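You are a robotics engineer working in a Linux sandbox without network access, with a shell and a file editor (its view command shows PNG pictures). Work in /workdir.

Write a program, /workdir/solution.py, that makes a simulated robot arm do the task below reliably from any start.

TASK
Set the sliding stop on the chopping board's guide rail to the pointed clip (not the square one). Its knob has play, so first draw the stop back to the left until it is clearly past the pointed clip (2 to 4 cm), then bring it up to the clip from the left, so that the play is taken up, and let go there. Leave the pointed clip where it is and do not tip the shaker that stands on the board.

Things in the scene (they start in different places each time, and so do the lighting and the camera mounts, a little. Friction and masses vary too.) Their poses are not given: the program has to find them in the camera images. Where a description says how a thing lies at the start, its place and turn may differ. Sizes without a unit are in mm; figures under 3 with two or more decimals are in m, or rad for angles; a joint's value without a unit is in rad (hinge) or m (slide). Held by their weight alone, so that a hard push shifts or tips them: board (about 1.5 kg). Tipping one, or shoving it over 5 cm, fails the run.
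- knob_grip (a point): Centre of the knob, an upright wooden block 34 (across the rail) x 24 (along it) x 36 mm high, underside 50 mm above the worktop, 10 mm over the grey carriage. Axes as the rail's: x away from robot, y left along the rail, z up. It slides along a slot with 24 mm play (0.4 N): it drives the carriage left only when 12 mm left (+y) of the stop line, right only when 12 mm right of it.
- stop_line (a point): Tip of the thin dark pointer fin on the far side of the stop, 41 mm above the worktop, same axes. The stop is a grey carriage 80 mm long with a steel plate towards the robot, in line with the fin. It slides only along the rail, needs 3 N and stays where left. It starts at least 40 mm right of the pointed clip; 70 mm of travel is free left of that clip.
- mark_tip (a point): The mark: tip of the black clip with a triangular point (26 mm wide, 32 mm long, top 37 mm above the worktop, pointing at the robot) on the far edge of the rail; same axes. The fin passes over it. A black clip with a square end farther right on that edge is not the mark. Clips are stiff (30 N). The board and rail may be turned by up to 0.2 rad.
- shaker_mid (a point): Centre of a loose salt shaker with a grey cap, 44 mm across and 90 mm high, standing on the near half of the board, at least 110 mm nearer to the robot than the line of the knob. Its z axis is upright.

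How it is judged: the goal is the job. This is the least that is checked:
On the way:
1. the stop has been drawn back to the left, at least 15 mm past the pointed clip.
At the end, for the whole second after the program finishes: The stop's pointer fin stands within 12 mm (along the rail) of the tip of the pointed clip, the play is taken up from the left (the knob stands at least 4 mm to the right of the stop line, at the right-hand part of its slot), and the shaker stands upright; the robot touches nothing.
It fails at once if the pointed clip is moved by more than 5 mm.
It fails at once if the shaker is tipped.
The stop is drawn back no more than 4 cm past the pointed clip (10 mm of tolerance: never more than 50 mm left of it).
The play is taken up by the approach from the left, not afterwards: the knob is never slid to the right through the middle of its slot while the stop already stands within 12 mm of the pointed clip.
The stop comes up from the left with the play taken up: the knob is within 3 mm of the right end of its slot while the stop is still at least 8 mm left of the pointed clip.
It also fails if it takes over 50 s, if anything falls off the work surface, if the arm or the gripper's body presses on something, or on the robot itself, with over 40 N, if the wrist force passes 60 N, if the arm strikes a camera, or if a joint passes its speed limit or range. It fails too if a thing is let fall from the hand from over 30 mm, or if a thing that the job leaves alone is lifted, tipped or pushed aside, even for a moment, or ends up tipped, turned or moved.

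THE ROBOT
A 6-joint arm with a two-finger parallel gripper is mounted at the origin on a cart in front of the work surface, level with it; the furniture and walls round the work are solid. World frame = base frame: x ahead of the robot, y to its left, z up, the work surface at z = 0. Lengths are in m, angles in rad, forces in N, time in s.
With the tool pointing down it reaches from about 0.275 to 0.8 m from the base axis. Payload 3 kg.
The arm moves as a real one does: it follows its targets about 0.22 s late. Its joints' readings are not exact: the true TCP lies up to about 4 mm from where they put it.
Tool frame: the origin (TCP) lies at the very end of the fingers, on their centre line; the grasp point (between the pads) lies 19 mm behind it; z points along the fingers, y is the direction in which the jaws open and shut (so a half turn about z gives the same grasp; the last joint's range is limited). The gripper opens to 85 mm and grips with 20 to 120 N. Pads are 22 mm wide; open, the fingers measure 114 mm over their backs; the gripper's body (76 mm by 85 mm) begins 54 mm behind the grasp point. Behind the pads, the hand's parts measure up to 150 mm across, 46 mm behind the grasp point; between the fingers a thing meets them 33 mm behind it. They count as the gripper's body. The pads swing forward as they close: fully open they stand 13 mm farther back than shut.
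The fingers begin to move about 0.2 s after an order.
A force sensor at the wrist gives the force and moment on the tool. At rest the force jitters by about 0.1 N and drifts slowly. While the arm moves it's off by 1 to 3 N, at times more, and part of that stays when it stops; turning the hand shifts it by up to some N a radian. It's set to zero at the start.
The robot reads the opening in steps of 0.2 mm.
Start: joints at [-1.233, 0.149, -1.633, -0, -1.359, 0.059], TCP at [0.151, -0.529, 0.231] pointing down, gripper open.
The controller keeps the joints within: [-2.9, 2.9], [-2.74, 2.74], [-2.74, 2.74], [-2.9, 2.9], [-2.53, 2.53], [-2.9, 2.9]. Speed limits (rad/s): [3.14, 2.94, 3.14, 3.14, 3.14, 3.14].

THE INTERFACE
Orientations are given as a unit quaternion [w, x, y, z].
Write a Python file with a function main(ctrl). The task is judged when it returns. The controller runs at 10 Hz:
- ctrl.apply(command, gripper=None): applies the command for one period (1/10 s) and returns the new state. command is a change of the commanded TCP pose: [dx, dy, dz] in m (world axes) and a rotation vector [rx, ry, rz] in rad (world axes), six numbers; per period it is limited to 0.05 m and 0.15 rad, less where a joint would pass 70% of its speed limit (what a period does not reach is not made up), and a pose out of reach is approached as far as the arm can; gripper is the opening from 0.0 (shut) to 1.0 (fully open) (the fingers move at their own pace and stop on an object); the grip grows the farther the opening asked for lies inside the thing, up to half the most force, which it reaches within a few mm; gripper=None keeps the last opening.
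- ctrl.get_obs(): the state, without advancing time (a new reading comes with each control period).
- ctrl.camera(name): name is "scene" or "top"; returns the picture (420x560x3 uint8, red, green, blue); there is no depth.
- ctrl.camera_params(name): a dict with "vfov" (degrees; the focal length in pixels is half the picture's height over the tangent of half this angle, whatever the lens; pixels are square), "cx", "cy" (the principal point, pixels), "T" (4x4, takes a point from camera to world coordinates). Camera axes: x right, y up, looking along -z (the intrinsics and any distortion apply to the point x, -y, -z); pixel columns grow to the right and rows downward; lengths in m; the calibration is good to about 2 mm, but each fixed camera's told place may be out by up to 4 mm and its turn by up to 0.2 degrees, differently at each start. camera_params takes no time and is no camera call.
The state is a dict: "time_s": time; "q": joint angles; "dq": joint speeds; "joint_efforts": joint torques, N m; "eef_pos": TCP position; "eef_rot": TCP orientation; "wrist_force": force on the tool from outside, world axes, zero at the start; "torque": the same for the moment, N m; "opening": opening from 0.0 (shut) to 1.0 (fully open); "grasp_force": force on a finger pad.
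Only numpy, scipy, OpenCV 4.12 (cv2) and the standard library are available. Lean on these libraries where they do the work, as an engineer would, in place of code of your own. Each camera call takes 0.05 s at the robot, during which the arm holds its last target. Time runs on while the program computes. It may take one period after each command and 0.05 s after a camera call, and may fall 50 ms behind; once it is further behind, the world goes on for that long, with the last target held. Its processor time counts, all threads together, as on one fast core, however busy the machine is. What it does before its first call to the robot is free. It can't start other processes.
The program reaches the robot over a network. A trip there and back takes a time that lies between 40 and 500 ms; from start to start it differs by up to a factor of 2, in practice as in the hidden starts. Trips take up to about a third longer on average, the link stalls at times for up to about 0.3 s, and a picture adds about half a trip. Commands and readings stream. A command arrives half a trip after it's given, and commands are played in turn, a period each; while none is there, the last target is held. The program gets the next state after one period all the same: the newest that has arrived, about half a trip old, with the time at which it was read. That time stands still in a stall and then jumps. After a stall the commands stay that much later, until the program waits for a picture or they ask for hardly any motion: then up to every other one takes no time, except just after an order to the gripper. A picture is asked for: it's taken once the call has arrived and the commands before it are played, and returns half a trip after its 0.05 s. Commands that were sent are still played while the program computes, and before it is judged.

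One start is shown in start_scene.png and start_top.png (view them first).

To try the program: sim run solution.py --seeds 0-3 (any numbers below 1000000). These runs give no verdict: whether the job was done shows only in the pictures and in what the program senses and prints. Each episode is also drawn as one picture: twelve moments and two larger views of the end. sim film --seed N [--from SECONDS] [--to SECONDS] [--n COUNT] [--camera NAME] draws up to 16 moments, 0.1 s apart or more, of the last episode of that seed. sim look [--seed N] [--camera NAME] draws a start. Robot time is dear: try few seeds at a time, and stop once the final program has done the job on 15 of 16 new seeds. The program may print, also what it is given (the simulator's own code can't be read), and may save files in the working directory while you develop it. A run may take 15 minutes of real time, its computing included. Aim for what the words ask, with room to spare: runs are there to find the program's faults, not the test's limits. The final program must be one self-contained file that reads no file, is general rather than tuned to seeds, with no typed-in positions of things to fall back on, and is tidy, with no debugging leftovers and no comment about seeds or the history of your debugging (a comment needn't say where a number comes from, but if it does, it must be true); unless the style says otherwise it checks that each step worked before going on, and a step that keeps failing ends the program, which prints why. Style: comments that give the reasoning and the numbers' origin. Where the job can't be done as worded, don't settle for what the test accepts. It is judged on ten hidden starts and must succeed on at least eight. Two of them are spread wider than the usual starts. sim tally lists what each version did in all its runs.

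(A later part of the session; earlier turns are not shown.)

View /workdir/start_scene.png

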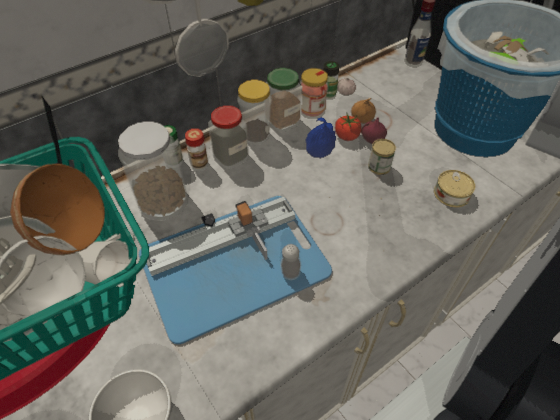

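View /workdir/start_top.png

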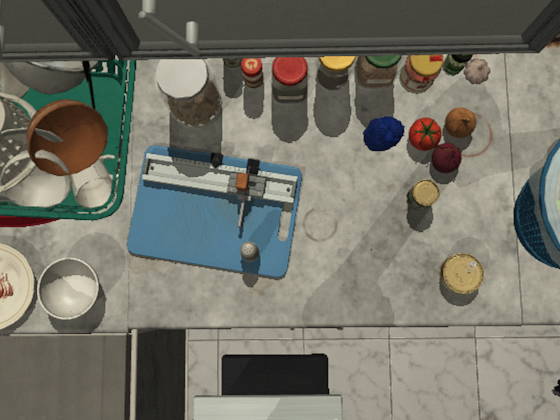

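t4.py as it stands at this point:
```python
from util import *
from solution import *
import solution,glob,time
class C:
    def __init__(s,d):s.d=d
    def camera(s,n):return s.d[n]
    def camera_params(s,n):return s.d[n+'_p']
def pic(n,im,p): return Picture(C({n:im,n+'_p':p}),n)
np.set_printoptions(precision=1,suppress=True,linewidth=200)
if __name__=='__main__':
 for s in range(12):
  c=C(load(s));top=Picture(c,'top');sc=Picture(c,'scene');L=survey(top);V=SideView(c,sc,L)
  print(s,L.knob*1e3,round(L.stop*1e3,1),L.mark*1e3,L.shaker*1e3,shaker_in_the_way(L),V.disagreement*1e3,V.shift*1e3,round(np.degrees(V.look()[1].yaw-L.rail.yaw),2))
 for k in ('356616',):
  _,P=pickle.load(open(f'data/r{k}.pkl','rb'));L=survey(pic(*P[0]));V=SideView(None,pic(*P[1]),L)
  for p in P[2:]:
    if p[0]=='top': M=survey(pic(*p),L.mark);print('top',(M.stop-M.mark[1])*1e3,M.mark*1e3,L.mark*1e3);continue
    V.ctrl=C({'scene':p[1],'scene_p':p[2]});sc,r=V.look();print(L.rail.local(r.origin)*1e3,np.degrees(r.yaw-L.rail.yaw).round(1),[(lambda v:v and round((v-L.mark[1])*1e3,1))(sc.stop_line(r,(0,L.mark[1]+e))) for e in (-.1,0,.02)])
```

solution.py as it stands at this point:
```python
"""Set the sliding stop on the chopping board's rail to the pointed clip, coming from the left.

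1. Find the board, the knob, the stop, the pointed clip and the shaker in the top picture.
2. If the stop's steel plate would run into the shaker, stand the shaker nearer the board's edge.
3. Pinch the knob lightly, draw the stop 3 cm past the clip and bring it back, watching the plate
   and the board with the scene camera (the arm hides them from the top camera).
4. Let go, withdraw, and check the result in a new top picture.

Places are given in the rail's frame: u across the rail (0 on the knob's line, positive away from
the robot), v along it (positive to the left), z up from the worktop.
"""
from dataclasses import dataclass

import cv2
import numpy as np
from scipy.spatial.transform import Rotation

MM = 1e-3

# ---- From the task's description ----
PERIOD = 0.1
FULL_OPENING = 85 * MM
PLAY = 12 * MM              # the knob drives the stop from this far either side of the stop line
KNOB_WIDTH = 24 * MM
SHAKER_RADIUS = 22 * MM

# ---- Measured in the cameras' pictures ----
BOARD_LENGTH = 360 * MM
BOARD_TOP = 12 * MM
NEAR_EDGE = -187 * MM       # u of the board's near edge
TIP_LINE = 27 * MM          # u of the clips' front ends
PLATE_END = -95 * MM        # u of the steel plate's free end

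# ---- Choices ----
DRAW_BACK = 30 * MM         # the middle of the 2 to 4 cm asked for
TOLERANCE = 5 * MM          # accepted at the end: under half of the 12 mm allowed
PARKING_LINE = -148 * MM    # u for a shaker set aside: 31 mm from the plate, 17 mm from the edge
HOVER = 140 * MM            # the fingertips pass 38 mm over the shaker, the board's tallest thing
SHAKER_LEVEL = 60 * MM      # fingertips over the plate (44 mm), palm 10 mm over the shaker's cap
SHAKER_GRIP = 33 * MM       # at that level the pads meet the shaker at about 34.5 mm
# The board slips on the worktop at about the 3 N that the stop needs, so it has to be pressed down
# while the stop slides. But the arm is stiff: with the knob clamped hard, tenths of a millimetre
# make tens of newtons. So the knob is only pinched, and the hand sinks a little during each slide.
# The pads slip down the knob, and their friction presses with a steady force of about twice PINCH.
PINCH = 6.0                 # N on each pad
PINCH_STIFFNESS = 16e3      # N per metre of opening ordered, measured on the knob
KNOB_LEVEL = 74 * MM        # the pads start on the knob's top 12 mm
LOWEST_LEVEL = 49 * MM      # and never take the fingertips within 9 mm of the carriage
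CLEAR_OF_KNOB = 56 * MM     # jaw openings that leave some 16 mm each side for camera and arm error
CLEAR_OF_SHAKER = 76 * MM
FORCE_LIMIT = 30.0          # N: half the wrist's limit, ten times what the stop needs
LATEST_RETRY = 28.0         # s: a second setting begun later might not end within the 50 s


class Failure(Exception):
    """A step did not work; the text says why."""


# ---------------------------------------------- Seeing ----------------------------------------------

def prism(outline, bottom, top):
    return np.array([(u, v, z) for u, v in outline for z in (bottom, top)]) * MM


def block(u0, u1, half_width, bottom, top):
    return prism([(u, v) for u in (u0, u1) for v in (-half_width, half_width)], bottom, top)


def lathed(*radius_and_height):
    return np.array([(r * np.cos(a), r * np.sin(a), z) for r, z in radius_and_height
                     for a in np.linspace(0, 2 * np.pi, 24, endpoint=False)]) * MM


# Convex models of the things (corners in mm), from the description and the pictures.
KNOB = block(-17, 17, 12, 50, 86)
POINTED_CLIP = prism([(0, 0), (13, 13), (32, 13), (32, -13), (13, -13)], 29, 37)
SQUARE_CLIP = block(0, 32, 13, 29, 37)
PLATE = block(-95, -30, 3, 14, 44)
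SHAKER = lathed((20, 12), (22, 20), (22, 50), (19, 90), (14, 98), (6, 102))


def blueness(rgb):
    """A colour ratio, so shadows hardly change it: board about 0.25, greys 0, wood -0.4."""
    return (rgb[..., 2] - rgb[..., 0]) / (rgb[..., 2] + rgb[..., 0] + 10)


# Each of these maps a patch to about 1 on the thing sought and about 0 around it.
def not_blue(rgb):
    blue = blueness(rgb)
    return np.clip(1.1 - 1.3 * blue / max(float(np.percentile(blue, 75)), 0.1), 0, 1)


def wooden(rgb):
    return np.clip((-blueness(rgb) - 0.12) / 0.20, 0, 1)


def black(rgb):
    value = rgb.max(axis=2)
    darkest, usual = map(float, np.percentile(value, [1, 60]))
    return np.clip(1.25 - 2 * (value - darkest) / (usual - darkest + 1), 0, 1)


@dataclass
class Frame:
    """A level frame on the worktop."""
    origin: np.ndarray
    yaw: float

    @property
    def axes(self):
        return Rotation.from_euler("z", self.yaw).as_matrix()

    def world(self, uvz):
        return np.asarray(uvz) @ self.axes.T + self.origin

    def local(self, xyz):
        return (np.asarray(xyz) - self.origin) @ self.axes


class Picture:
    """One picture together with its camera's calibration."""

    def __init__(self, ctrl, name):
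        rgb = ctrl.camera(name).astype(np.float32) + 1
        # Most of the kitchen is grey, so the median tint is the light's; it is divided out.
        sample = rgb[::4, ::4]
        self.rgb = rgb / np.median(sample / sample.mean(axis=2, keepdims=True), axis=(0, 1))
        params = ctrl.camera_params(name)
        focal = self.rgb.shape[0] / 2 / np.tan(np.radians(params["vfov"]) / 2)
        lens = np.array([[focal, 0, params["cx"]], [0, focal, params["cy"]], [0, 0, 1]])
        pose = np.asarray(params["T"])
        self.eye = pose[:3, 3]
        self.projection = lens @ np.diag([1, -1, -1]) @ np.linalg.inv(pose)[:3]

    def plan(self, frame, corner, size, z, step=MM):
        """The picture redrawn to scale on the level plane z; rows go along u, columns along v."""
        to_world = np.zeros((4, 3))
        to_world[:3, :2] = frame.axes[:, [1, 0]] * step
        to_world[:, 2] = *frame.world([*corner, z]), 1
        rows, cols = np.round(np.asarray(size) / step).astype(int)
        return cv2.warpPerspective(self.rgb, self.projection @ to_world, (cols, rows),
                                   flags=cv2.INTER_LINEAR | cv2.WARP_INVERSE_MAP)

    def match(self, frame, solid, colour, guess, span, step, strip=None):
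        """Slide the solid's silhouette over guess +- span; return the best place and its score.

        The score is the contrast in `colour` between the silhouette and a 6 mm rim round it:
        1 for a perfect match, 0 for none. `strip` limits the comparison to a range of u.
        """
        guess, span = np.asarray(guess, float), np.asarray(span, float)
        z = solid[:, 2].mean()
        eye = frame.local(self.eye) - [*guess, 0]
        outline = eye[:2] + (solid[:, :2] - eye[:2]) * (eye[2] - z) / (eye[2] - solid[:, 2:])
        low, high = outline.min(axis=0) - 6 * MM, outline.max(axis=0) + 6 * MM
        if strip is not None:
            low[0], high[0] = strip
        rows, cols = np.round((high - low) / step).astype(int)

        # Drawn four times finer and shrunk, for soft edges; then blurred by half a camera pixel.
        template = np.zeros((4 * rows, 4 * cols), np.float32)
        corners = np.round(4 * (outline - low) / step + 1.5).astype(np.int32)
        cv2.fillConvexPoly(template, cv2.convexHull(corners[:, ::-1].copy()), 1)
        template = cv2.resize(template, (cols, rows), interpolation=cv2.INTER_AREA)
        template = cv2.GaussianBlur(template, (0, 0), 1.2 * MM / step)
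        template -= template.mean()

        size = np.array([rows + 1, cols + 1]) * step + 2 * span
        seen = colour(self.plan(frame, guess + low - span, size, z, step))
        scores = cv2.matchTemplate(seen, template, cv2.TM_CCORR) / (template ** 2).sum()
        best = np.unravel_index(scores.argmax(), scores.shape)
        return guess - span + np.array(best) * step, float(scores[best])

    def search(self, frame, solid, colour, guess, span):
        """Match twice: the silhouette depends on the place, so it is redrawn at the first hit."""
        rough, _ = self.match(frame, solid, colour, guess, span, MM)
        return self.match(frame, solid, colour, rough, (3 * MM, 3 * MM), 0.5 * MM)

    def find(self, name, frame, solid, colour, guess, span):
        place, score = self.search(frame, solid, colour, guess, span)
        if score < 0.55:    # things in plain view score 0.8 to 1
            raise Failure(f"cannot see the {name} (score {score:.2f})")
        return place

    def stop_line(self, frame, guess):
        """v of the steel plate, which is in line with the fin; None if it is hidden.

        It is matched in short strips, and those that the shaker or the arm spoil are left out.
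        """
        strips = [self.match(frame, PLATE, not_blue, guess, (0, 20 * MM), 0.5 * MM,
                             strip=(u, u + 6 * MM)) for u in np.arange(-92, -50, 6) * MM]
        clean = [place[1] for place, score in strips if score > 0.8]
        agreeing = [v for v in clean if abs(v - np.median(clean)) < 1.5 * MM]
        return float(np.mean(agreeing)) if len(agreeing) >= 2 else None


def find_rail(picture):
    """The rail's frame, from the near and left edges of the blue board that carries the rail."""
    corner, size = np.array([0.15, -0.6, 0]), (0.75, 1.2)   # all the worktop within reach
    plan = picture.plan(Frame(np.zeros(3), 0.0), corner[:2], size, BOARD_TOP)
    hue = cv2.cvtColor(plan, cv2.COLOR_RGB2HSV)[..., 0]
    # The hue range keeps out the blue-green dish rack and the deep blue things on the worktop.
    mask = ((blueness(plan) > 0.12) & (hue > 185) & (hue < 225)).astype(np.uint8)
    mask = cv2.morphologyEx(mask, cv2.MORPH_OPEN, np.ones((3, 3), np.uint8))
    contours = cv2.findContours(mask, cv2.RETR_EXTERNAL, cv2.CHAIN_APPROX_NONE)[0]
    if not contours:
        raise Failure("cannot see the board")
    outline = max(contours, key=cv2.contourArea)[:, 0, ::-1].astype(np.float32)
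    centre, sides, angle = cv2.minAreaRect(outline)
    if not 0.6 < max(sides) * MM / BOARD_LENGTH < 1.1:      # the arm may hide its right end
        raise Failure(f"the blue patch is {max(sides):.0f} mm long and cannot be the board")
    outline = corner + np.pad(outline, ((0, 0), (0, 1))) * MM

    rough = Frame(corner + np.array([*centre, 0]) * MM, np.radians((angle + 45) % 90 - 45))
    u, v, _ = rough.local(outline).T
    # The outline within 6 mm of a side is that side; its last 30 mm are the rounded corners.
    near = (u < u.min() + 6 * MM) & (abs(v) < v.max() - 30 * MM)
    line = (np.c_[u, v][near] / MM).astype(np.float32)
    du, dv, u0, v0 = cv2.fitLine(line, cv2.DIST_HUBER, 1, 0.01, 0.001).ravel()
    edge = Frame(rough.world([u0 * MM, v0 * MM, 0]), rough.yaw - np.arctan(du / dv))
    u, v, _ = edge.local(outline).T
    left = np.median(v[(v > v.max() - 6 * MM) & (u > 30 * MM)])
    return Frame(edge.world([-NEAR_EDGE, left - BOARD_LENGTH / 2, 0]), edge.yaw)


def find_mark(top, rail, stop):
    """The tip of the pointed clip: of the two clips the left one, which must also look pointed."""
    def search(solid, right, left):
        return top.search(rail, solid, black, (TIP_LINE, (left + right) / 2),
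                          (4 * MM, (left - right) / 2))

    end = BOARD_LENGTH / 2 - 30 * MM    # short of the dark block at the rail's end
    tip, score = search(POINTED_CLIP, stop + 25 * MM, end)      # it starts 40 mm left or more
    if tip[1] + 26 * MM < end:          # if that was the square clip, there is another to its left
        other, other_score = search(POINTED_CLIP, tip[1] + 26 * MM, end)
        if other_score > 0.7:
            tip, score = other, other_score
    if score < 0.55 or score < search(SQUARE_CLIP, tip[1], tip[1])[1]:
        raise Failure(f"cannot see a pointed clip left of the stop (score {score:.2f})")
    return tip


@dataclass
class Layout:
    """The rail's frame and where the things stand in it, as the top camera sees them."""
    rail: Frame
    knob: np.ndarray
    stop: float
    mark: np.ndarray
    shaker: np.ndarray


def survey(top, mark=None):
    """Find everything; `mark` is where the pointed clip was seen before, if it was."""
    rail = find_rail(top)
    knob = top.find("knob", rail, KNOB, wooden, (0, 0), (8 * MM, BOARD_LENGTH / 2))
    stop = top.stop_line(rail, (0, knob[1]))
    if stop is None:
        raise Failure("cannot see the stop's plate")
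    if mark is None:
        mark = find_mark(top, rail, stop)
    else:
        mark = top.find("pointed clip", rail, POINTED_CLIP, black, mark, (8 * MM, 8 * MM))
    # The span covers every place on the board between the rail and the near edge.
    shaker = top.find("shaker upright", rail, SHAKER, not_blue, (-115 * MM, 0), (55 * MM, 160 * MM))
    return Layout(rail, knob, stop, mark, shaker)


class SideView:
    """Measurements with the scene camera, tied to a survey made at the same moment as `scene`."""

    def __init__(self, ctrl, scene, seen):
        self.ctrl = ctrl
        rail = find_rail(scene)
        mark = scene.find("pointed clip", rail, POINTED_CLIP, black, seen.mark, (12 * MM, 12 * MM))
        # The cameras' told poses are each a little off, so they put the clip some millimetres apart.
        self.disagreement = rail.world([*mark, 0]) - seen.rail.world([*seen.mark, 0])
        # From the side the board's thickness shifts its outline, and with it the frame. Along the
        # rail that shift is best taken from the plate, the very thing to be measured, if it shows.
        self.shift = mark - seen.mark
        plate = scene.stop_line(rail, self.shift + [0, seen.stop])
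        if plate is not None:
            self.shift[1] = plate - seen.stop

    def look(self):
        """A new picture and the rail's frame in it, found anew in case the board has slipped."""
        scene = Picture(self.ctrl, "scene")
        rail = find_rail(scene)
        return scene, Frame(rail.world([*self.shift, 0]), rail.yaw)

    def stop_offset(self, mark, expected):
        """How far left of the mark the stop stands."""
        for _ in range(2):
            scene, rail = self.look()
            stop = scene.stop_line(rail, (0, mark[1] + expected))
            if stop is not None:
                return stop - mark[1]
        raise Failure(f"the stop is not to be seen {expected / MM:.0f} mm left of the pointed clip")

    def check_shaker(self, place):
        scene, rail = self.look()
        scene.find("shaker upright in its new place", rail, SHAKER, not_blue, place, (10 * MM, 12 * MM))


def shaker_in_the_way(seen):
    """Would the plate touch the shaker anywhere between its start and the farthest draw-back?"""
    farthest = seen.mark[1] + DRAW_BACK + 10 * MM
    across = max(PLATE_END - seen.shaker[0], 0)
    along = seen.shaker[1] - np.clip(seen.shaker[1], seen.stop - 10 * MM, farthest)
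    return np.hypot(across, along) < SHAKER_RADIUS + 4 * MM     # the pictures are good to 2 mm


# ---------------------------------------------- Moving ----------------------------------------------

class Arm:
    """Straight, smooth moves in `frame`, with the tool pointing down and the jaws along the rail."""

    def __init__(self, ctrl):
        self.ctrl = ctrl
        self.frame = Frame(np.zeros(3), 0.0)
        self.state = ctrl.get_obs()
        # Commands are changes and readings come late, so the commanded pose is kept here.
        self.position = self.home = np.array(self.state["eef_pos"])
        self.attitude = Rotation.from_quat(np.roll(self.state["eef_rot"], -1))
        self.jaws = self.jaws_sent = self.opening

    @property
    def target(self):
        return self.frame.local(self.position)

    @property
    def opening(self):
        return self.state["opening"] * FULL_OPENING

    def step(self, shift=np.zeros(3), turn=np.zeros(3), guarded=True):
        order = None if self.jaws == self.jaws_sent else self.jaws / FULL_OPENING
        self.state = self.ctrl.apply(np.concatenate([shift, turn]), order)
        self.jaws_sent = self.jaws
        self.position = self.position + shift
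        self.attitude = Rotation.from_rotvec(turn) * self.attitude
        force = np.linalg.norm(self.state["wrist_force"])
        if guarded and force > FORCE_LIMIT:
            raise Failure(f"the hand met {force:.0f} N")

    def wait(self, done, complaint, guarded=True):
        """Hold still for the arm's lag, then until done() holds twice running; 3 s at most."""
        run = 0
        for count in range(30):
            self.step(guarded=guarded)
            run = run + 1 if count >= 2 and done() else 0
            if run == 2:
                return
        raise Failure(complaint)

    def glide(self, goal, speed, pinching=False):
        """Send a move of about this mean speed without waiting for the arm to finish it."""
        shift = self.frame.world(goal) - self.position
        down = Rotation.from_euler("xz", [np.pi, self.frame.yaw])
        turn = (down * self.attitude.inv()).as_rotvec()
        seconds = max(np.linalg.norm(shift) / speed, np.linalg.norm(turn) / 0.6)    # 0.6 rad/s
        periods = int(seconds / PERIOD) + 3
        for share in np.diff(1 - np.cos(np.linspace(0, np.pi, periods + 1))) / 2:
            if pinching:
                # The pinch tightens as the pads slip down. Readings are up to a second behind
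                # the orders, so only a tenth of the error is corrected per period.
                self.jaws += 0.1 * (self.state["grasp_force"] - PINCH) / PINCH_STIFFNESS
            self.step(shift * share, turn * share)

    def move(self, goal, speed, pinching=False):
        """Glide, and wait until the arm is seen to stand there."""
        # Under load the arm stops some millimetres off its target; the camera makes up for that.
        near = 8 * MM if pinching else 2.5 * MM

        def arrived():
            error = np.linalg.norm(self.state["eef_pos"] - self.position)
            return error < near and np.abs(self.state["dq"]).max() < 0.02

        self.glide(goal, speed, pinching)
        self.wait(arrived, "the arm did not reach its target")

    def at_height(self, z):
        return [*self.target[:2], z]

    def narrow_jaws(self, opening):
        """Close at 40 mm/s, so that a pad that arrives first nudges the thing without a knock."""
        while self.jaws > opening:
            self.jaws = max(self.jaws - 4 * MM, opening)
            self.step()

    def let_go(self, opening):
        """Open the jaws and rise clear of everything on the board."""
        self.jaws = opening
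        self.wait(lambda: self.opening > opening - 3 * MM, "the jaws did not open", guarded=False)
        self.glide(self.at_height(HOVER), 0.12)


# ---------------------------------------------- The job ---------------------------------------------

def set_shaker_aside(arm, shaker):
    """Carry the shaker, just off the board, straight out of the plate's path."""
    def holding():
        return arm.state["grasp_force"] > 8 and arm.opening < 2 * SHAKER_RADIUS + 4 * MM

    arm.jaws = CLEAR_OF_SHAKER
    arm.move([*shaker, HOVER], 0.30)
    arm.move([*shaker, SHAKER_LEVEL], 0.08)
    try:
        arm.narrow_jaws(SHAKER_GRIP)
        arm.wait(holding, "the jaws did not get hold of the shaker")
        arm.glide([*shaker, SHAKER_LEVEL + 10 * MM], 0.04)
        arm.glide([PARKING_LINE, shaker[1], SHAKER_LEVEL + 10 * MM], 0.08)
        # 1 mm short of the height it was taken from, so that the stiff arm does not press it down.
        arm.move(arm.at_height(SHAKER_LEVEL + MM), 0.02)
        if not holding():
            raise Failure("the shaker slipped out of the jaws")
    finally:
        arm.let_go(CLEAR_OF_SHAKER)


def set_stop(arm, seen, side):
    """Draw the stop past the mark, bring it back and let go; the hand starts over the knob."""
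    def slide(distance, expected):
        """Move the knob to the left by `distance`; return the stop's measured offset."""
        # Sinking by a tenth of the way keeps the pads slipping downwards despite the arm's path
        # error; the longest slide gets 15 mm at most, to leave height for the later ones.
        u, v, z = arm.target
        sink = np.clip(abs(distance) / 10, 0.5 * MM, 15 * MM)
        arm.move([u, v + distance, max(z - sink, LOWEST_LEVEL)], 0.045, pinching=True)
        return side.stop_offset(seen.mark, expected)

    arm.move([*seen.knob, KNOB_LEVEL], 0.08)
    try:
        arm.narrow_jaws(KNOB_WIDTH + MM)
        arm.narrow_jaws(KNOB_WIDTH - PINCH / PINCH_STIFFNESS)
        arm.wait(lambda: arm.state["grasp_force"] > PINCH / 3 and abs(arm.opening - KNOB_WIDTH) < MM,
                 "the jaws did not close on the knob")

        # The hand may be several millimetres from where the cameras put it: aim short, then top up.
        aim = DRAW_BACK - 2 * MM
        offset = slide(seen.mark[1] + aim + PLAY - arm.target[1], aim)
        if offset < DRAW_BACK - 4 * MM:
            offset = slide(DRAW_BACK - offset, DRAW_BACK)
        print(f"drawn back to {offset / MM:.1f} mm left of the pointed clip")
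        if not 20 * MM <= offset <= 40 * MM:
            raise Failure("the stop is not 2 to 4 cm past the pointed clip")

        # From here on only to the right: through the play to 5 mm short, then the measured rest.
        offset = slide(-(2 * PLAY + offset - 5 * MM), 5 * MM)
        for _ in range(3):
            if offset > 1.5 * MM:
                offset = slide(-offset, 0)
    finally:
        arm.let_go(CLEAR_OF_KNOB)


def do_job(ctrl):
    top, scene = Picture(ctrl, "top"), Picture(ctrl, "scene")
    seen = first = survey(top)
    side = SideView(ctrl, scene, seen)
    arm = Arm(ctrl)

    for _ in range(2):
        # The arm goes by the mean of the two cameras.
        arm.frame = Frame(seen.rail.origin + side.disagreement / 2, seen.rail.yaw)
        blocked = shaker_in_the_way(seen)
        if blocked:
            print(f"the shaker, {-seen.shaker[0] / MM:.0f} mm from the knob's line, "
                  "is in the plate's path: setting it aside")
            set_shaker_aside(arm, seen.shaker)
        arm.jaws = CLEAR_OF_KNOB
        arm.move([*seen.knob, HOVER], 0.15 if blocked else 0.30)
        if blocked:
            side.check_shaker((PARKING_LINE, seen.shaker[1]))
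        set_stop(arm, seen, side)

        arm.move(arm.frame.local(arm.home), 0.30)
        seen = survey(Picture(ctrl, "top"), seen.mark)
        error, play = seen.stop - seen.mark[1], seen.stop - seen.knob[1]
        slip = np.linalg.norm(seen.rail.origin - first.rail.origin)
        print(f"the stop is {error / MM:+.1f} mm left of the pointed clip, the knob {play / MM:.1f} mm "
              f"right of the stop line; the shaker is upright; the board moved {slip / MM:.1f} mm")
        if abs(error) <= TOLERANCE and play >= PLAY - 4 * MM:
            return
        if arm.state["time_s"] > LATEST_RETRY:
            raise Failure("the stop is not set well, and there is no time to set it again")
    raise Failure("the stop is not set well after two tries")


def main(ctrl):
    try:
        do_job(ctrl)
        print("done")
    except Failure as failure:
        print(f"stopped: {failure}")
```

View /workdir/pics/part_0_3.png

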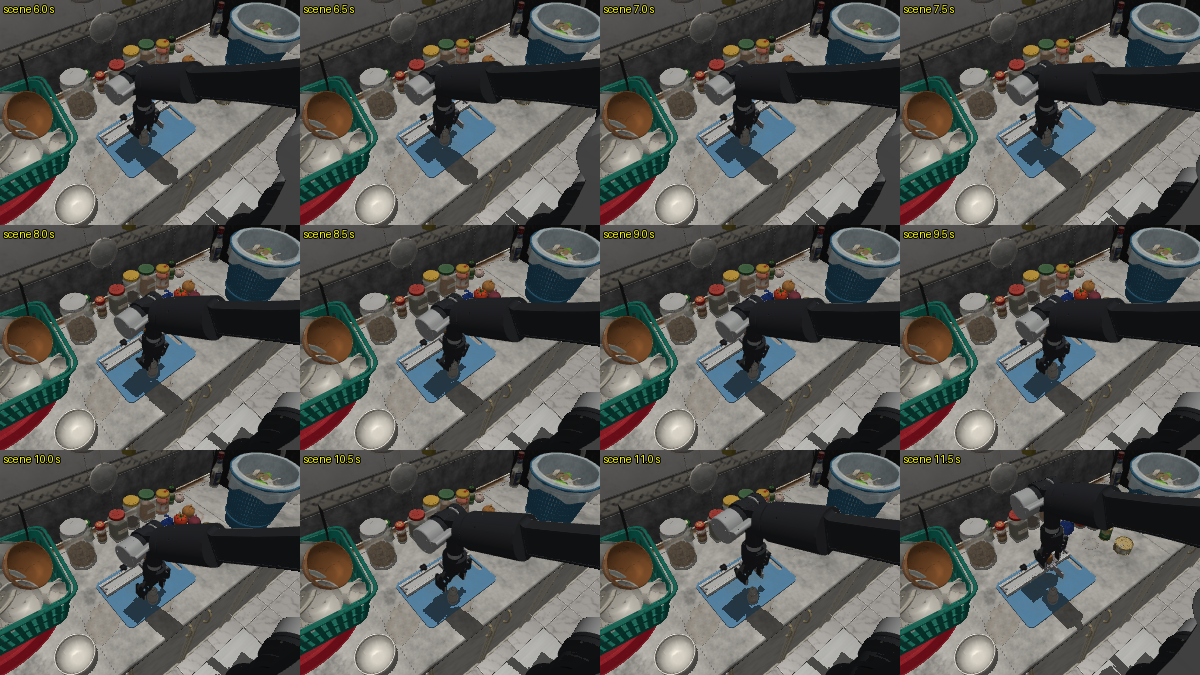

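```bash
cd /workdir; python3 - <<'E'
s=open('solution.py').read()
def rep(a,b):
    global s
    assert s.count(a)==1,a
    s=s.replace(a,b)
rep("stops some millimetres off its target; the camera makes up for that.\n        near = 8 * MM","stops some 6 mm off its target; the camera makes up for that.\n        near = 15 * MM")
rep("to 5 mm short","to 7 mm short");rep("offset - 5 * MM), 5 * MM)","offset - 7 * MM), 7 * MM)")
open('solution.py','w').write(s)
E
cat solution.py hook.py > dev.py; sim run dev.py --seeds 0,4,8,10,11
```

```text
seed 0: ran (32.17 s, 0.71 s of it while the program computed)
  peaks (forces smoothed over 0.04 s; joint_speed as a share of its limit): {'wrist_N': 19.07, 'joint_speed': 0.31}
  printed:
    the shaker, 115 mm from the knob's line, is in the plate's path: setting it aside
    drawn back to 29.9 mm left of the pointed clip
    the stop is +0.5 mm left of the pointed clip, the knob 12.0 mm right of the stop line; the shaker is upright; the board moved 25.1 mm
    done
    354365 knob(-0.5,-79.5)0.97 stop+3.0 shaker(-114.5,65.0)0.93 pointe(30.0,38.5)0.96 stop-0.9 shaker(-148.0,63.0)0.89 stop-8.6 stop-0.1 stop+19.2 stop+10.8 stop-0.2 knob(-0.5,27.0)0.98 stop+12.0 pointe(27.5,38.5)0.92 shaker(-148.5,63.5)0.93
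seed 4: ran (21.08 s, 1.14 s of it while the program computed)
  peaks (forces smoothed over 0.04 s; joint_speed as a share of its limit): {'wrist_N': 15.69, 'joint_speed': 0.3}
  printed:
    drawn back to 29.9 mm left of the pointed clip
    the stop is -1.3 mm left of the pointed clip, the knob 12.1 mm right of the stop line; the shaker is upright; the board moved 0.0 mm
    done
    358395 knob(-1.0,-66.0)0.96 stop-7.6 shaker(-152.5,-60.0)0.91 pointe(31.0,5.4)0.94 stop-2.4 stop-2.2 stop-0.1 stop+7.6 stop-0.3 knob(-0.5,-7.0)0.94 stop+12.1 pointe(26.5,6.4)0.94 shaker(-152.0,-59.5)0.92
seed 8: ran (20.22 s, 0.81 s of it while the program computed)
  peaks (forces smoothed over 0.04 s; joint_speed as a share of its limit): {'wrist_N': 14.45, 'joint_speed': 0.3}
  printed:
    drawn back to 30.2 mm left of the pointed clip
    stopped: cannot see the stop's plate
    331101 knob(0.0,-59.0)0.99 stop-5.0 shaker(-124.5,22.0)0.88 pointe(30.0,-6.5)0.94 stop-0.5 stop-4.0 stop+0.3 stop+6.7 stop+0.0 knob(-0.5,-16.5)0.97 stop?
seed 10: ran (20.85 s, 0.85 s of it while the program computed)
  peaks (forces smoothed over 0.04 s; joint_speed as a share of its limit): {'wrist_N': 15.31, 'joint_speed': 0.27}
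  printed:
    drawn back to 30.1 mm left of the pointed clip
    the stop is -0.2 mm left of the pointed clip, the knob 12.6 mm right of the stop line; the shaker is upright; the board moved 0.7 mm
    done
    344646 knob(0.0,-71.5)0.90 stop+10.3 shaker(-141.5,-94.0)0.91 pointe(31.0,27.8)0.95 stop+0.5 stop-2.2 stop+0.1 stop+7.9 stop-0.1 knob(-0.5,18.0)0.88 stop+12.6 pointe(27.0,30.8)0.91 shaker(-141.5,-94.5)0.92
seed 11: ran (29.15 s, 0.34 s of it while the program computed)
  peaks (forces smoothed over 0.04 s; joint_speed as a share of its limit): {'wrist_N': 19.38, 'joint_speed': 0.37}
  printed:
    the shaker, 84 mm from the knob's line, is in the plate's path: setting it aside
    drawn back to 29.9 mm left of the pointed clip
    the stop is -0.0 mm left of the pointed clip, the knob 12.0 mm right of the stop line; the shaker is upright; the board moved 11.5 mm
    done
    334194 knob(0.0,-69.5)0.98 stop-0.5 shaker(-84.0,45.5)0.93 pointe(29.5,-9.0)0.94 stop-0.9 shaker(-148.5,44.0)0.89 stop-9.6 stop-0.1 stop+18.7 stop+0.2 knob(0.0,-20.0)0.97 stop+12.0 pointe(27.0,-8.0)0.91 shaker(-148.0,43.0)0.93
seed 0 drawn, picture: /workdir/pics/film_27_0.png
seed 4 drawn, picture: /workdir/pics/film_27_4.png
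seed 8 drawn, picture: /workdir/pics/film_27_8.png
seed 10 drawn, picture: /workdir/pics/film_27_10.png
seed 11 drawn, picture: /workdir/pics/film_27_11.png
5 run
```

```bash
cd /workdir; python3 - <<'E'
from t4 import *
import pickle
np.set_printoptions(precision=1,suppress=True,linewidth=200,threshold=100000)
for k,a,b in (('354365',19.5,26.5),('334194',18.5,23)):
    L,P=pickle.load(open(f'data/r{k}.pkl','rb'))
    print((L*[1,1e3,1e3,1e3,1,1,1,1,1])[(L[:,0]>a)&(L[:,0]<b)])
L,P=pickle.load(open(f'data/r331101.pkl','rb'))
t=pic(*P[-1]);r=find_rail(t)
for u in np.arange(-92,-50,6)*MM: p,s=t.match(r,PLATE,not_blue,(0,-.0165),(0,.02),.0005,strip=(u,u+.006));print(p*1e3,s)
a=t.plan(r,(-.16,-.1),(.24,.2),.03,.0003)[::-1,::-1]
cv2.imwrite('z.png',cv2.hconcat([a[...,::-1].clip(0,255).astype(np.uint8),cv2.cvtColor((blueness(a)*600+60).clip(0,255).astype(np.uint8),cv2.COLOR_GRAY2BGR)]))
E
```

View /workdir/z.png

```text
[[ 19.6 605.9 -12.2  57.2  -0.5  -3.4  10.8  24.    6. ]
 [ 19.7 606.1 -10.9  57.   -1.   -2.8  11.3  24.    6. ]
 [ 19.8 606.3 -10.2  57.1  -1.9  -3.1  12.2  24.    6. ]
 [ 19.9 606.3  -9.8  57.   -2.   -3.1  12.4  24.    6.1]
 [ 20.  606.4  -9.6  57.   -2.   -3.   12.7  24.    6.1]
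 [ 20.3 606.4  -9.5  57.   -2.1  -3.   12.7  24.    6.1]
 [ 20.4 606.4  -9.5  57.1  -2.3  -3.1  12.8  24.    6.2]
 [ 20.5 606.4  -9.   56.8   0.6  -3.9  10.9  24.    6.2]
 [ 20.6 606.8  -7.5  56.8  -2.   -3.2  12.   24.    6.3]
 [ 20.7 607.2  -5.1  56.5  -1.3  -3.3  10.6  24.    6.3]
 [ 20.8 607.7  -2.8  56.2  -1.8  -3.4  11.   24.    6.2]
 [ 20.9 608.1  -0.8  55.9  -1.4  -3.2  10.2  24.    6. ]
 [ 21.  608.3   0.2  55.8  -2.   -3.2  11.6  24.    6. ]
 [ 21.1 608.3   0.6  55.8  -2.   -3.   11.7  24.    6. ]
 [ 21.4 608.4   0.8  55.8  -2.2  -3.   11.8  24.    6. ]
 [ 21.5 608.4   0.8  55.8  -2.3  -3.   11.8  24.    6. ]
 [ 21.6 608.4   0.8  55.8  -2.1  -2.9  11.8  24.    6. ]
 [ 21.7 608.4   0.8  55.8  -2.1  -2.9  11.8  24.    6. ]
 [ 21.8 608.5   0.8  55.8  -2.9  -2.4   8.6  24.    4.4]
 [ 21.9 608.6  -0.1  55.6  -3.4   1.1   1.   24.    1.6]
 [ 22.  609.5  -3.8  55.7  -2.6   1.3   0.2  24.    1. ]
 [ 22.1 609.   -9.1  54.8  -0.5   0.3   3.2  24.    1.3]
 [ 22.2 607.9 -14.4  53.5  -0.6   0.6   3.1  24.    2. ]
 [ 22.3 606.6 -20.7  52.8   0.    0.4   3.   24.    2.8]
 [ 22.4 605.5 -25.8  52.9   0.8   3.6  -3.   24.    3.1]
 [ 22.5 604.4 -30.3  53.   -0.3   2.8  -2.9  23.8   1.4]
 [ 22.6 603.7 -34.2  53.1  -0.5   2.2  -4.7  23.8   3.8]
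 [ 22.7 603.2 -37.1  53.2  -0.5   1.7  -6.3  23.8   3.9]
 [ 22.8 603.  -38.9  53.2  -0.6   1.5  -7.3  23.8   4.5]
 [ 22.9 602.9 -39.6  53.2  -0.3   1.9  -8.6  23.8   4.5]
 [ 23.  602.9 -39.9  53.3  -1.    1.3  -9.1  23.8   4.7]
 [ 23.3 603.  -40.1  53.5  -1.2   1.   -9.6  23.8   4.9]
 [ 23.4 603.  -40.1  53.6  -0.9   1.2  -9.8  23.8   4.9]
 [ 23.5 603.  -40.6  53.6  -0.6   1.7 -10.7  23.8   5.2]
 [ 23.6 603.3 -42.1  53.7   0.2   1.3 -10.9  23.8   5.8]
 [ 23.7 602.9 -45.3  53.6  -1.1   2.4  -6.3  23.8   6.3]
 [ 23.8 602.2 -49.3  53.6   0.3   3.4  -2.8  23.8   7.1]
 [ 23.9 601.5 -53.9  53.6  -1.    3.5   2.5  23.8   7.7]
 [ 24.  600.6 -58.6  53.5  -3.2   3.2   8.3  23.8   8.2]
 [ 24.1 599.8 -62.3  53.5  -3.5   3.7   9.7  23.8   8.3]
 [ 24.2 599.3 -64.6  53.4  -4.4   3.6  11.8  23.8   8.4]
 [ 24.3 599.1 -65.7  53.4  -4.5   3.7  12.3  23.8   8.4]
 [ 24.4 599.  -66.2  53.4  -4.8   3.7  12.6  23.8   8.5]
 [ 24.7 599.  -66.5  53.4  -5.    3.9  12.8  23.8   8.6]
 [ 24.8 598.9 -66.6  53.4  -5.2   3.8  12.9  23.8   8.6]
 [ 24.9 598.9 -67.1  53.4  -5.3   4.1  13.7  23.8   8.8]
 [ 25.  598.6 -68.6  53.4  -6.1   4.4  15.5  23.8   9.2]
 [ 25.1 598.2 -70.8  53.4  -6.1   4.4  16.5  23.8   9.4]
 [ 25.2 597.6 -73.6  53.2  -6.1   4.   16.6  23.8   9.2]
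 [ 25.3 597.4 -75.5  53.   -5.    3.3  13.3  23.8   8.1]
 [ 25.4 597.3 -76.5  52.8  -4.9   3.9  13.8  23.8   8. ]
 [ 25.5 597.2 -76.9  52.8  -5.3   4.1  14.4  23.8   8.1]
 [ 25.7 597.2 -77.1  52.8  -5.8   4.   14.9  23.8   8.2]
 [ 25.8 597.2 -77.2  52.8  -5.9   4.   14.7  23.8   8.2]
 [ 25.9 597.2 -77.3  52.5  -1.5  -0.5  -0.9  26.3   0. ]
 [ 26.  597.2 -77.6  52.   -0.9  -0.4   0.2  40.9   0. ]
 [ 26.1 597.  -77.5  51.8  -0.8  -0.1   0.2  55.2   0. ]
 [ 26.2 597.  -77.5  51.8  -0.7  -0.1   0.2  55.9   0. ]
 [ 26.3 597.  -77.6  51.8  -0.8  -0.1   0.2  56.1   0. ]
 [ 26.4 597.  -77.6  51.8  -0.7  -0.1   0.1  56.1   0. ]]
[[ 18.6 521.5  97.9  61.9  -1.3  -2.7  12.8  24.    6.1]
 [ 18.7 521.6  98.3  61.8  -0.5  -3.1  12.5  24.    6.1]
 [ 18.8 521.6  98.5  61.8  -1.   -2.8  12.4  24.    6.1]
 [ 19.  521.6  98.6  61.8  -1.   -2.8  12.4  24.    6.1]
 [ 19.1 521.7  98.8  61.8  -1.6  -2.9  13.   24.    6.2]
 [ 19.2 521.8  99.7  61.7  -1.2  -2.9  13.3  24.    6.4]
 [ 19.3 522.2 101.7  61.5  -0.9  -2.8  12.2  24.    6.3]
 [ 19.4 522.8 104.4  61.2  -1.4  -2.5  11.8  24.    6.3]
 [ 19.5 523.3 106.9  60.9  -1.3  -2.8  11.6  24.    6.1]
 [ 19.6 523.6 108.6  60.6  -0.8  -3.   11.4  24.    6. ]
 [ 19.7 523.8 109.4  60.6  -1.5  -3.   12.   24.    6. ]
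 [ 19.8 523.9 109.8  60.6  -1.5  -3.1  12.1  24.    6. ]
 [ 20.  523.9 110.   60.6  -1.6  -3.1  12.2  24.    6.1]
 [ 20.1 523.9 109.9  60.6  -1.5  -3.1  12.3  24.    6.1]
 [ 20.2 523.9 109.9  60.6  -1.4  -2.9  12.3  24.    6.1]
 [ 20.3 523.9 110.   60.6  -1.5  -3.1  12.4  24.    6. ]
 [ 20.4 524.  109.9  60.5  -3.2  -0.7   5.6  24.    3.3]
 [ 20.5 524.1 107.8  59.6  -0.6   0.7   3.6  24.    1.8]
 [ 20.6 523.3 103.5  58.    0.8  -0.5   2.6  24.    1.6]
 [ 20.7 522.2  98.1  58.2   0.4   0.7  -3.5  24.    1.5]
 [ 20.8 521.2  92.6  58.6  -0.8   0.3  -3.3  23.8   2. ]
 [ 20.9 520.3  87.5  58.9  -0.8   0.9  -5.2  23.8   2.8]
 [ 21.  519.9  83.   59.    0.2   2.7  -4.2  23.8   2.4]
 [ 21.1 519.5  78.7  59.    1.    3.1  -4.2  23.8   4.3]
 [ 21.2 519.   75.2  59.    0.6   2.7  -2.8  23.8   4.6]
 [ 21.3 518.7  72.8  59.    0.7   2.8  -1.9  23.8   5.1]
 [ 21.4 518.4  71.4  59.    0.    3.3   0.3  23.8   5.5]
 [ 21.5 518.3  70.9  58.9  -0.5   3.3   1.6  23.8   5.7]
 [ 21.6 518.3  70.7  58.9  -0.7   3.2   2.8  23.8   6. ]
 [ 21.8 518.3  70.5  58.9  -1.    3.4   5.4  23.8   6.3]
 [ 21.9 518.3  70.3  58.9  -1.5   3.7   7.8  23.8   6.7]
 [ 22.  518.1  69.5  58.9  -2.1   4.    7.6  23.8   6.8]
 [ 22.1 517.7  67.5  58.8  -2.9   3.7  10.9  23.8   7.2]
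 [ 22.2 517.1  64.3  58.8  -3.3   4.   13.5  23.8   7.7]
 [ 22.3 516.4  60.2  58.7  -4.8   4.8  16.1  23.8   8.1]
 [ 22.4 515.7  55.8  58.3  -3.3   4.1  14.   23.8   8.1]
 [ 22.5 515.1  51.7  57.9  -2.8   3.9  14.1  23.8   8. ]
 [ 22.6 514.6  48.6  57.6  -2.9   3.4  14.2  23.8   7.9]
 [ 22.7 514.2  46.8  57.4  -3.1   3.5  14.2  23.8   7.8]
 [ 22.8 514.1  45.9  57.4  -3.    3.8  15.2  23.8   7.9]
 [ 22.9 514.   45.6  57.4  -3.    3.9  15.7  23.8   8. ]]
[ 0.5 -4.5] 0.8460544943809509
[ 0.  -4.5] 0.7845498323440552
[ 0.5 -4.5] 0.7584700584411621
[ 0.5 -4.5] 0.7970872521400452
[ 0.  -4.5] 0.7404220104217529
[ 0.5 -4.5] 0.7126888036727905
[ 0.  -4.5] 0.7528453469276428
```

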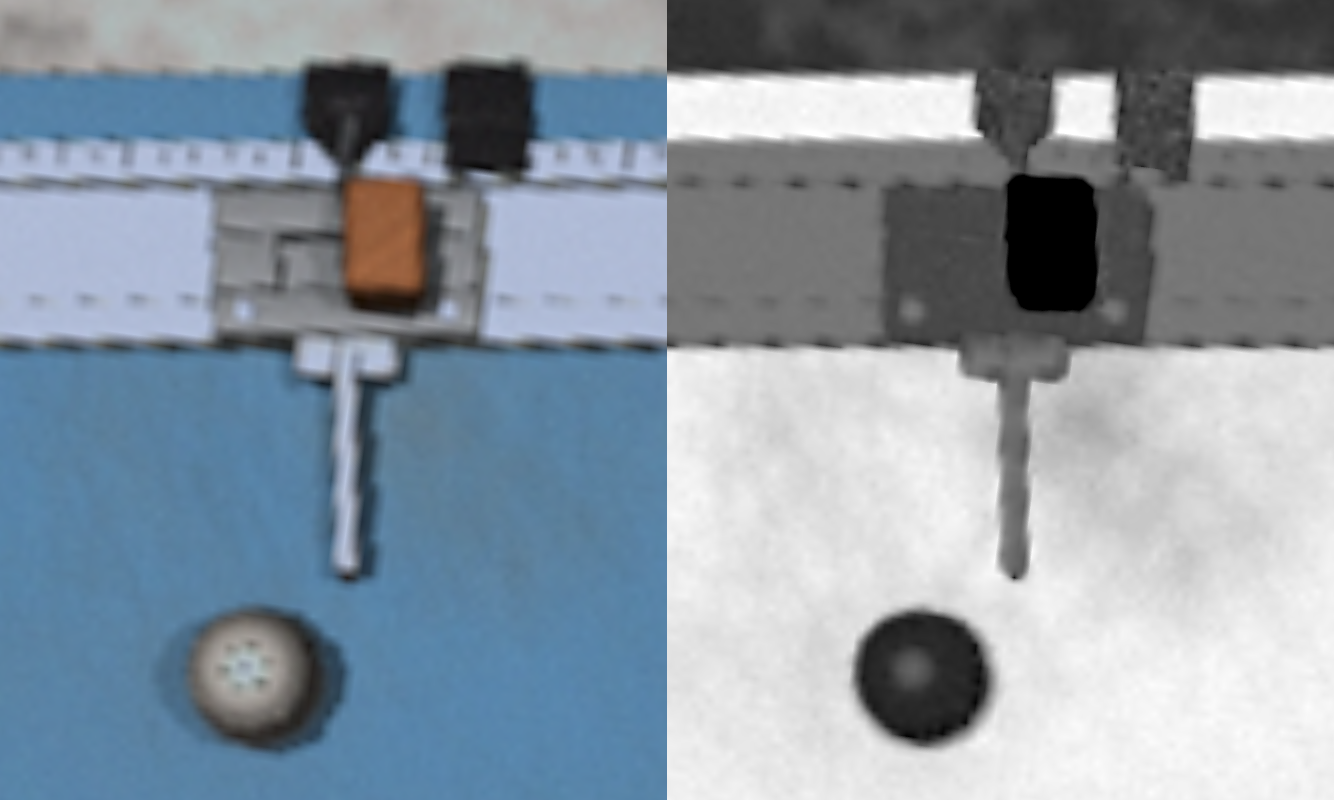

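```bash
cd /workdir; cat > fz.py <<'E'
import pickle,numpy as np,glob,sys,os
for f in sorted(glob.glob('data/r*.pkl'),key=os.path.getmtime)[-int(sys.argv[1]):]:
    L,P=pickle.load(open(f,'rb'))
    vy=np.gradient(L[:,2]);m=(L[:,7]<24.3)&(abs(vy)>.0004)
    print(f,'\n  L',*np.round(L[m&(vy>0),6]).astype(int),'\n  R',*np.round(L[m&(vy<0),6]).astype(int),'\n  zmin %.1f'%(L[:,3].min()*1e3))
E
python3 fz.py 8
```

```text
data/r341133.pkl 
  L 2 3 10 11 12 12 12 13 13 13 14 15 15 15 15 15 16 16 16 14 13 13 13 12 13 13 13 12 12 13 13 12 12 11 12 11 12 
  R 9 9 9 13 13 14 13 14 14 14 13 13 13 14 14 13 12 11 12 
  zmin 50.8
data/r356616.pkl 
  L 12 14 14 14 15 16 17 16 17 17 16 15 13 12 11 12 14 12 11 12 12 12 12 12 12 12 11 11 11 11 12 8 12 12 12 11 12 
  R 5 1 0 0 4 6 7 9 9 9 10 11 10 11 10 10 11 11 12 
  zmin 52.7
data/r340850.pkl 
  L 7 15 13 13 14 15 15 15 16 18 18 18 19 18 16 15 14 12 11 10 10 9 8 8 9 9 9 9 9 9 9 
  R 7 2 3 6 8 9 9 10 11 11 11 11 11 11 11 11 11 12 
  zmin 53.6
data/r331101.pkl 
  L 2 10 10 10 10 11 11 11 12 12 13 13 13 13 14 14 14 14 12 13 10 9 9 9 10 10 9 10 9 
  R 8 9 9 9 10 10 10 10 10 11 10 11 11 11 11 11 11 11 11 11 
  zmin 58.1
data/r344646.pkl 
  L 3 5 9 10 10 10 11 11 12 13 13 13 14 14 15 14 15 15 14 13 11 11 11 10 10 10 10 11 11 11 10 10 11 11 11 11 11 11 
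  R 8 8 7 6 10 10 10 11 11 11 11 12 12 13 12 12 11 11 10 
  zmin 52.9
data/r358395.pkl 
  L 2 12 11 11 12 12 13 13 13 14 14 14 15 15 15 15 14 13 12 11 11 11 10 11 10 10 11 11 12 11 11 11 
  R 7 8 9 10 10 10 11 11 11 11 11 11 12 11 11 11 11 11 11 11 
  zmin 51.5
data/r354365.pkl 
  L 11 15 16 15 16 16 17 18 16 16 15 12 13 13 13 14 13 12 13 13 13 14 12 13 12 11 11 11 11 10 11 11 11 12 11 12 11 11 10 12 
  R 9 1 0 3 3 3 -3 -3 -5 -6 -7 -9 -11 -11 -6 -3 3 8 10 12 12 14 15 16 17 13 14 
  zmin 51.8
data/r334194.pkl 
  L 13 15 16 17 16 18 18 19 17 17 16 15 14 13 14 14 12 12 11 11 11 13 13 13 13 12 12 12 11 12 
  R 6 4 3 -3 -3 -5 -4 -4 -3 -2 0 8 8 11 13 16 14 14 14 14 15 
  zmin 56.4
```

```bash
cd /workdir; python3 - <<'E'
s=open('solution.py').read()
def rep(a,b):
    global s
    assert s.count(a)==1,a
    s=s.replace(a,b)
rep('''    return np.clip(1.1 - 1.3 * blue / max(float(np.percentile(blue, 75)), 0.1), 0, 1)
''','''    board = max(float(np.percentile(blue, 75)), 0.1)
    grey = float(np.clip(np.percentile(blue, 4), 0, board / 2))     # shiny steel can look bluish
    return np.clip(1.1 - 1.3 * (blue - grey) / (board - grey), 0, 1)
''')
rep('''KNOB_LEVEL = 74''','''PINCH_GROWTH = 280.0        # N gained per metre that the pads slip down, measured likewise
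KNOB_LEVEL = 74''')
rep('''                # The pinch tightens as the pads slip down. Readings are up to a second behind
                # the orders, so only a tenth of the error is corrected per period.
                self.jaws += 0.1 * (self.state["grasp_force"] - PINCH) / PINCH_STIFFNESS
''','''                # Ease the jaws as the pads slip down. Readings are up to a second behind the
                # orders, so only a tenth of the remaining error is corrected per period.
                excess = -shift[2] * share * PINCH_GROWTH + 0.1 * (self.state["grasp_force"] - PINCH)
                self.jaws += excess / PINCH_STIFFNESS
''')
rep('''    @property
    def opening(self):''','''    @property
    def reading(self):
        return self.frame.local(self.state["eef_pos"])

    @property
    def opening(self):''')
a=s.index("def set_stop");b=s.index("def do_job")
s=s[:a]+'''def set_stop(arm, seen, side):
    """Draw the stop past the mark, bring it back and let go; the hand starts over the knob."""
    def pinch():
        arm.narrow_jaws(KNOB_WIDTH + MM)
        arm.narrow_jaws(KNOB_WIDTH - PINCH / PINCH_STIFFNESS)
        arm.wait(lambda: arm.state["grasp_force"] > PINCH / 3 and abs(arm.opening - KNOB_WIDTH) < MM,
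                 "the jaws did not close on the knob")

    def slide(distance, expected):
        """Move the knob to the left by `distance`; return the stop's measured offset."""
        # When a joint reverses, the hand dips some 2.5 mm and comes up again. It has to sink
        # faster than that, or the pads would lift the board; 17 mm leave height for corrections.
        u, v, z = arm.target
        sink = np.clip(abs(distance) / 2, 3 * MM, 17 * MM)
        arm.move([u, v + distance, max(z - sink, LOWEST_LEVEL)], 0.045, pinching=True)
        return side.stop_offset(seen.mark, expected)

    arm.move([*seen.knob, KNOB_LEVEL], 0.08)
    try:
        pinch()
        # The hand may be several millimetres from where the cameras put it: aim short, then top up.
        aim = DRAW_BACK - 2 * MM
        offset = slide(seen.mark[1] + aim + PLAY - arm.target[1], aim)
        for _ in range(2):
            if offset < DRAW_BACK - 4 * MM:
                offset = slide(DRAW_BACK - offset, DRAW_BACK)
        print(f"drawn back to {offset / MM:.1f} mm left of the pointed clip")
        if not 20 * MM <= offset <= 40 * MM:
            raise Failure("the stop is not 2 to 4 cm past the pointed clip")

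        # From here on only to the right. Crossing the play needs no pressing, so over the first
        # three quarters of it the jaws are loose and the hand climbs back for a new pinch.
        left_end = arm.reading[1]
        arm.jaws = KNOB_WIDTH + 12 * MM
        arm.wait(lambda: arm.opening > KNOB_WIDTH + MM, "the jaws did not open")
        arm.glide([seen.knob[0], left_end - 1.5 * PLAY, KNOB_LEVEL], 0.04)
        pinch()
        # Up to a little short of the mark, then by what the camera says is left.
        short = 7 * MM
        offset = slide(left_end - 2 * PLAY - offset + short - arm.target[1], short)
        for _ in range(3):
            if offset > 1.5 * MM:
                offset = slide(-offset, 0)
    finally:
        arm.let_go(CLEAR_OF_KNOB)


'''+s[b:]
open('solution.py','w').write(s)
E
python3 t4.py | cut -c1-150; python3 - <<'E'
from t4 import *
L,P=pickle.load(open(f'data/r331101.pkl','rb'))
print(survey(pic(*P[-1]),survey(pic(*P[0])).mark))
E
cat solution.py hook.py > dev.py; sim run dev.py --seeds 0,8,11; python3 fz.py 3
```

```text
0 [ -0.5 -79.5] -76.5 [27.5 38.5] [-114.5   65. ] True [-7.9  0.7  0. ] [ 2.5 -0.9] -0.11
1 [ -0.5 -78.5] -67.9 [26.5  4.6] [-108.    48.5] True [ 3.2 -3.4  0. ] [ 1.  -1.9] 0.01
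2 [  0.  -91.5] -85.5 [27.5 22.5] [-134.5   88. ] False [-7.3  6.   0. ] [1.5 0.7] -0.02
3 [ -0.5 -56.5] -60.7 [27.5 40.8] [-95.   45.5] True [1.8 4.3 0. ] [ 2.5 -2.6] 0.04
4 [ -1. -66.] -73.5 [26.5  6.5] [-152.5  -60. ] False [4.4 1.  0. ] [ 4.5 -3.4] 0.4
5 [ -1.  -73.5] -83.4 [26.5 14.6] [-108.     6.5] True [5.5 0.4 0. ] [ 4.  -3.4] 0.28
6 [  3.  -55.5] -55.7 [28.   9.8] [-79.5  45.5] True [3.5 1.7 0. ] [ 3.5 -2.9] 0.01
7 [ -0.5 -63.5] -73.1 [27.  30.4] [-124.   135.5] False [-4.2  0.7  0. ] [ 3.5 -0.9] -0.17
8 [  0. -59.] -63.9 [27.5 -4.9] [-124.5   22. ] False [5.4 1.7 0. ] [ 2.5 -2.7] 0.11
9 [  0. -99.] -88.9 [27.5 27.1] [-128.5   42.5] False [-7.1  1.9  0. ] [ 2.5 -2.5] 0.03
10 [  0.  -71.5] -61.2 [27.  30.8] [-141.5  -94. ] False [ 0.4 -0.9  0. ] [ 4.  -2.2] -0.06
11 [  0.  -69.5] -70.0 [27. -8.] [-84.   45.5] True [1.5 1.3 0. ] [ 2.5 -1.9] 0.06
[1.9 3.  0. ] 0.1 [np.float64(-101.5), None, None]
[2.1 3.  0. ] 0.1 [None, np.float64(18.9), np.float64(18.9)]
[2.1 3.1 0. ] 0.1 [None, None, np.float64(29.8)]
[2.1 3.  0. ] 0.1 [None, np.float64(11.5), np.float64(11.5)]
[2.1 2.9 0. ] 0.1 [None, np.float64(0.0), np.float64(0.1)]
top -0.7142857142856812 [27.5 40.8] [27.5 40.8]
Layout(rail=Frame(origin=array([0.6, 0.1, 0. ]), yaw=np.float64(0.11462071237710014)), knob=array([-0., -0.]), stop=-0.00449999999999999, mark=array([ 0., -0.]), shaker=array([-0.1,  0. ]))
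seed 0: ran (32.87 s, 0.85 s of it while the program computed)
  peaks (forces smoothed over 0.04 s; joint_speed as a share of its limit): {'wrist_N': 16.16, 'joint_speed': 0.31}
  printed:
    the shaker, 115 mm from the knob's line, is in the plate's path: setting it aside
    drawn back to 29.9 mm left of the pointed clip
    the stop is +0.5 mm left of the pointed clip, the knob 12.0 mm right of the stop line; the shaker is upright; the board moved 0.0 mm
    done
    354365 knob(-0.5,-79.5)0.97 stop+3.0 shaker(-114.5,65.0)0.93 pointe(30.0,38.5)0.96 stop-0.9 shaker(-148.0,63.0)0.89 stop-8.9 stop-0.1 stop-0.4 stop+0.1 knob(-0.5,27.0)0.99 stop+12.0 pointe(27.5,38.5)0.92 shaker(-148.5,64.0)0.92
seed 8: ran (21.67 s, 0.62 s of it while the program computed)
  peaks (forces smoothed over 0.04 s; joint_speed as a share of its limit): {'wrist_N': 12.46, 'joint_speed': 0.3}
  printed:
    drawn back to 30.0 mm left of the pointed clip
    the stop is -0.1 mm left of the pointed clip, the knob 12.0 mm right of the stop line; the shaker is upright; the board moved 3.6 mm
    done
    331101 knob(0.0,-59.0)0.99 stop-4.9 shaker(-124.5,22.0)0.88 pointe(30.0,-6.4)0.94 stop-1.2 stop-3.3 stop+0.0 stop+3.0 stop+0.1 knob(-0.5,-17.0)0.97 stop+12.0 pointe(27.0,-4.9)0.94 shaker(-125.0,22.0)0.88
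seed 11: ran (31.44 s, 0.82 s of it while the program computed)
  peaks (forces smoothed over 0.04 s; joint_speed as a share of its limit): {'wrist_N': 17.55, 'joint_speed': 0.37}
  printed:
    the shaker, 84 mm from the knob's line, is in the plate's path: setting it aside
    drawn back to 30.1 mm left of the pointed clip
    the stop is -0.0 mm left of the pointed clip, the knob 12.0 mm right of the stop line; the shaker is upright; the board moved 0.1 mm
    done
    334194 knob(0.0,-69.5)0.98 stop-0.5 shaker(-84.0,45.5)0.93 pointe(29.5,-9.0)0.94 stop-0.9 shaker(-148.5,44.0)0.89 stop-10.1 stop+0.1 stop-0.5 stop+0.0 knob(0.0,-20.0)0.97 stop+12.0 pointe(27.0,-8.0)0.88 shaker(-148.0,43.0)0.93
seed 0 drawn, picture: /workdir/pics/film_30_0.png
seed 8 drawn, picture: /workdir/pics/film_30_8.png
seed 11 drawn, picture: /workdir/pics/film_30_11.png
3 run
data/r331101.pkl 
  L 2 4 10 10 10 11 10 11 13 11 10 9 7 7 7 7 6 6 6 7 6 6 6 7 7 7 7 7 
  R -1 -1 0 0 9 7 6 6 5 5 5 6 6 7 6 6 6 6 
  zmin 54.0
data/r354365.pkl 
  L 12 13 16 15 16 16 15 16 14 13 11 10 10 10 9 9 10 9 8 9 10 8 9 8 9 9 8 8 9 9 8 9 9 10 9 9 9 9 8 7 7 
  R 7 13 11 12 11 10 8 7 6 6 6 6 6 6 7 7 
  zmin 48.4
data/r334194.pkl 
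  L 13 15 15 17 17 17 16 15 13 12 11 10 8 8 7 7 7 7 8 7 7 8 7 8 9 8 8 9 8 8 9 
  R 9 13 11 12 11 10 8 6 6 6 6 6 6 6 6 7 6 
  zmin 48.2
```

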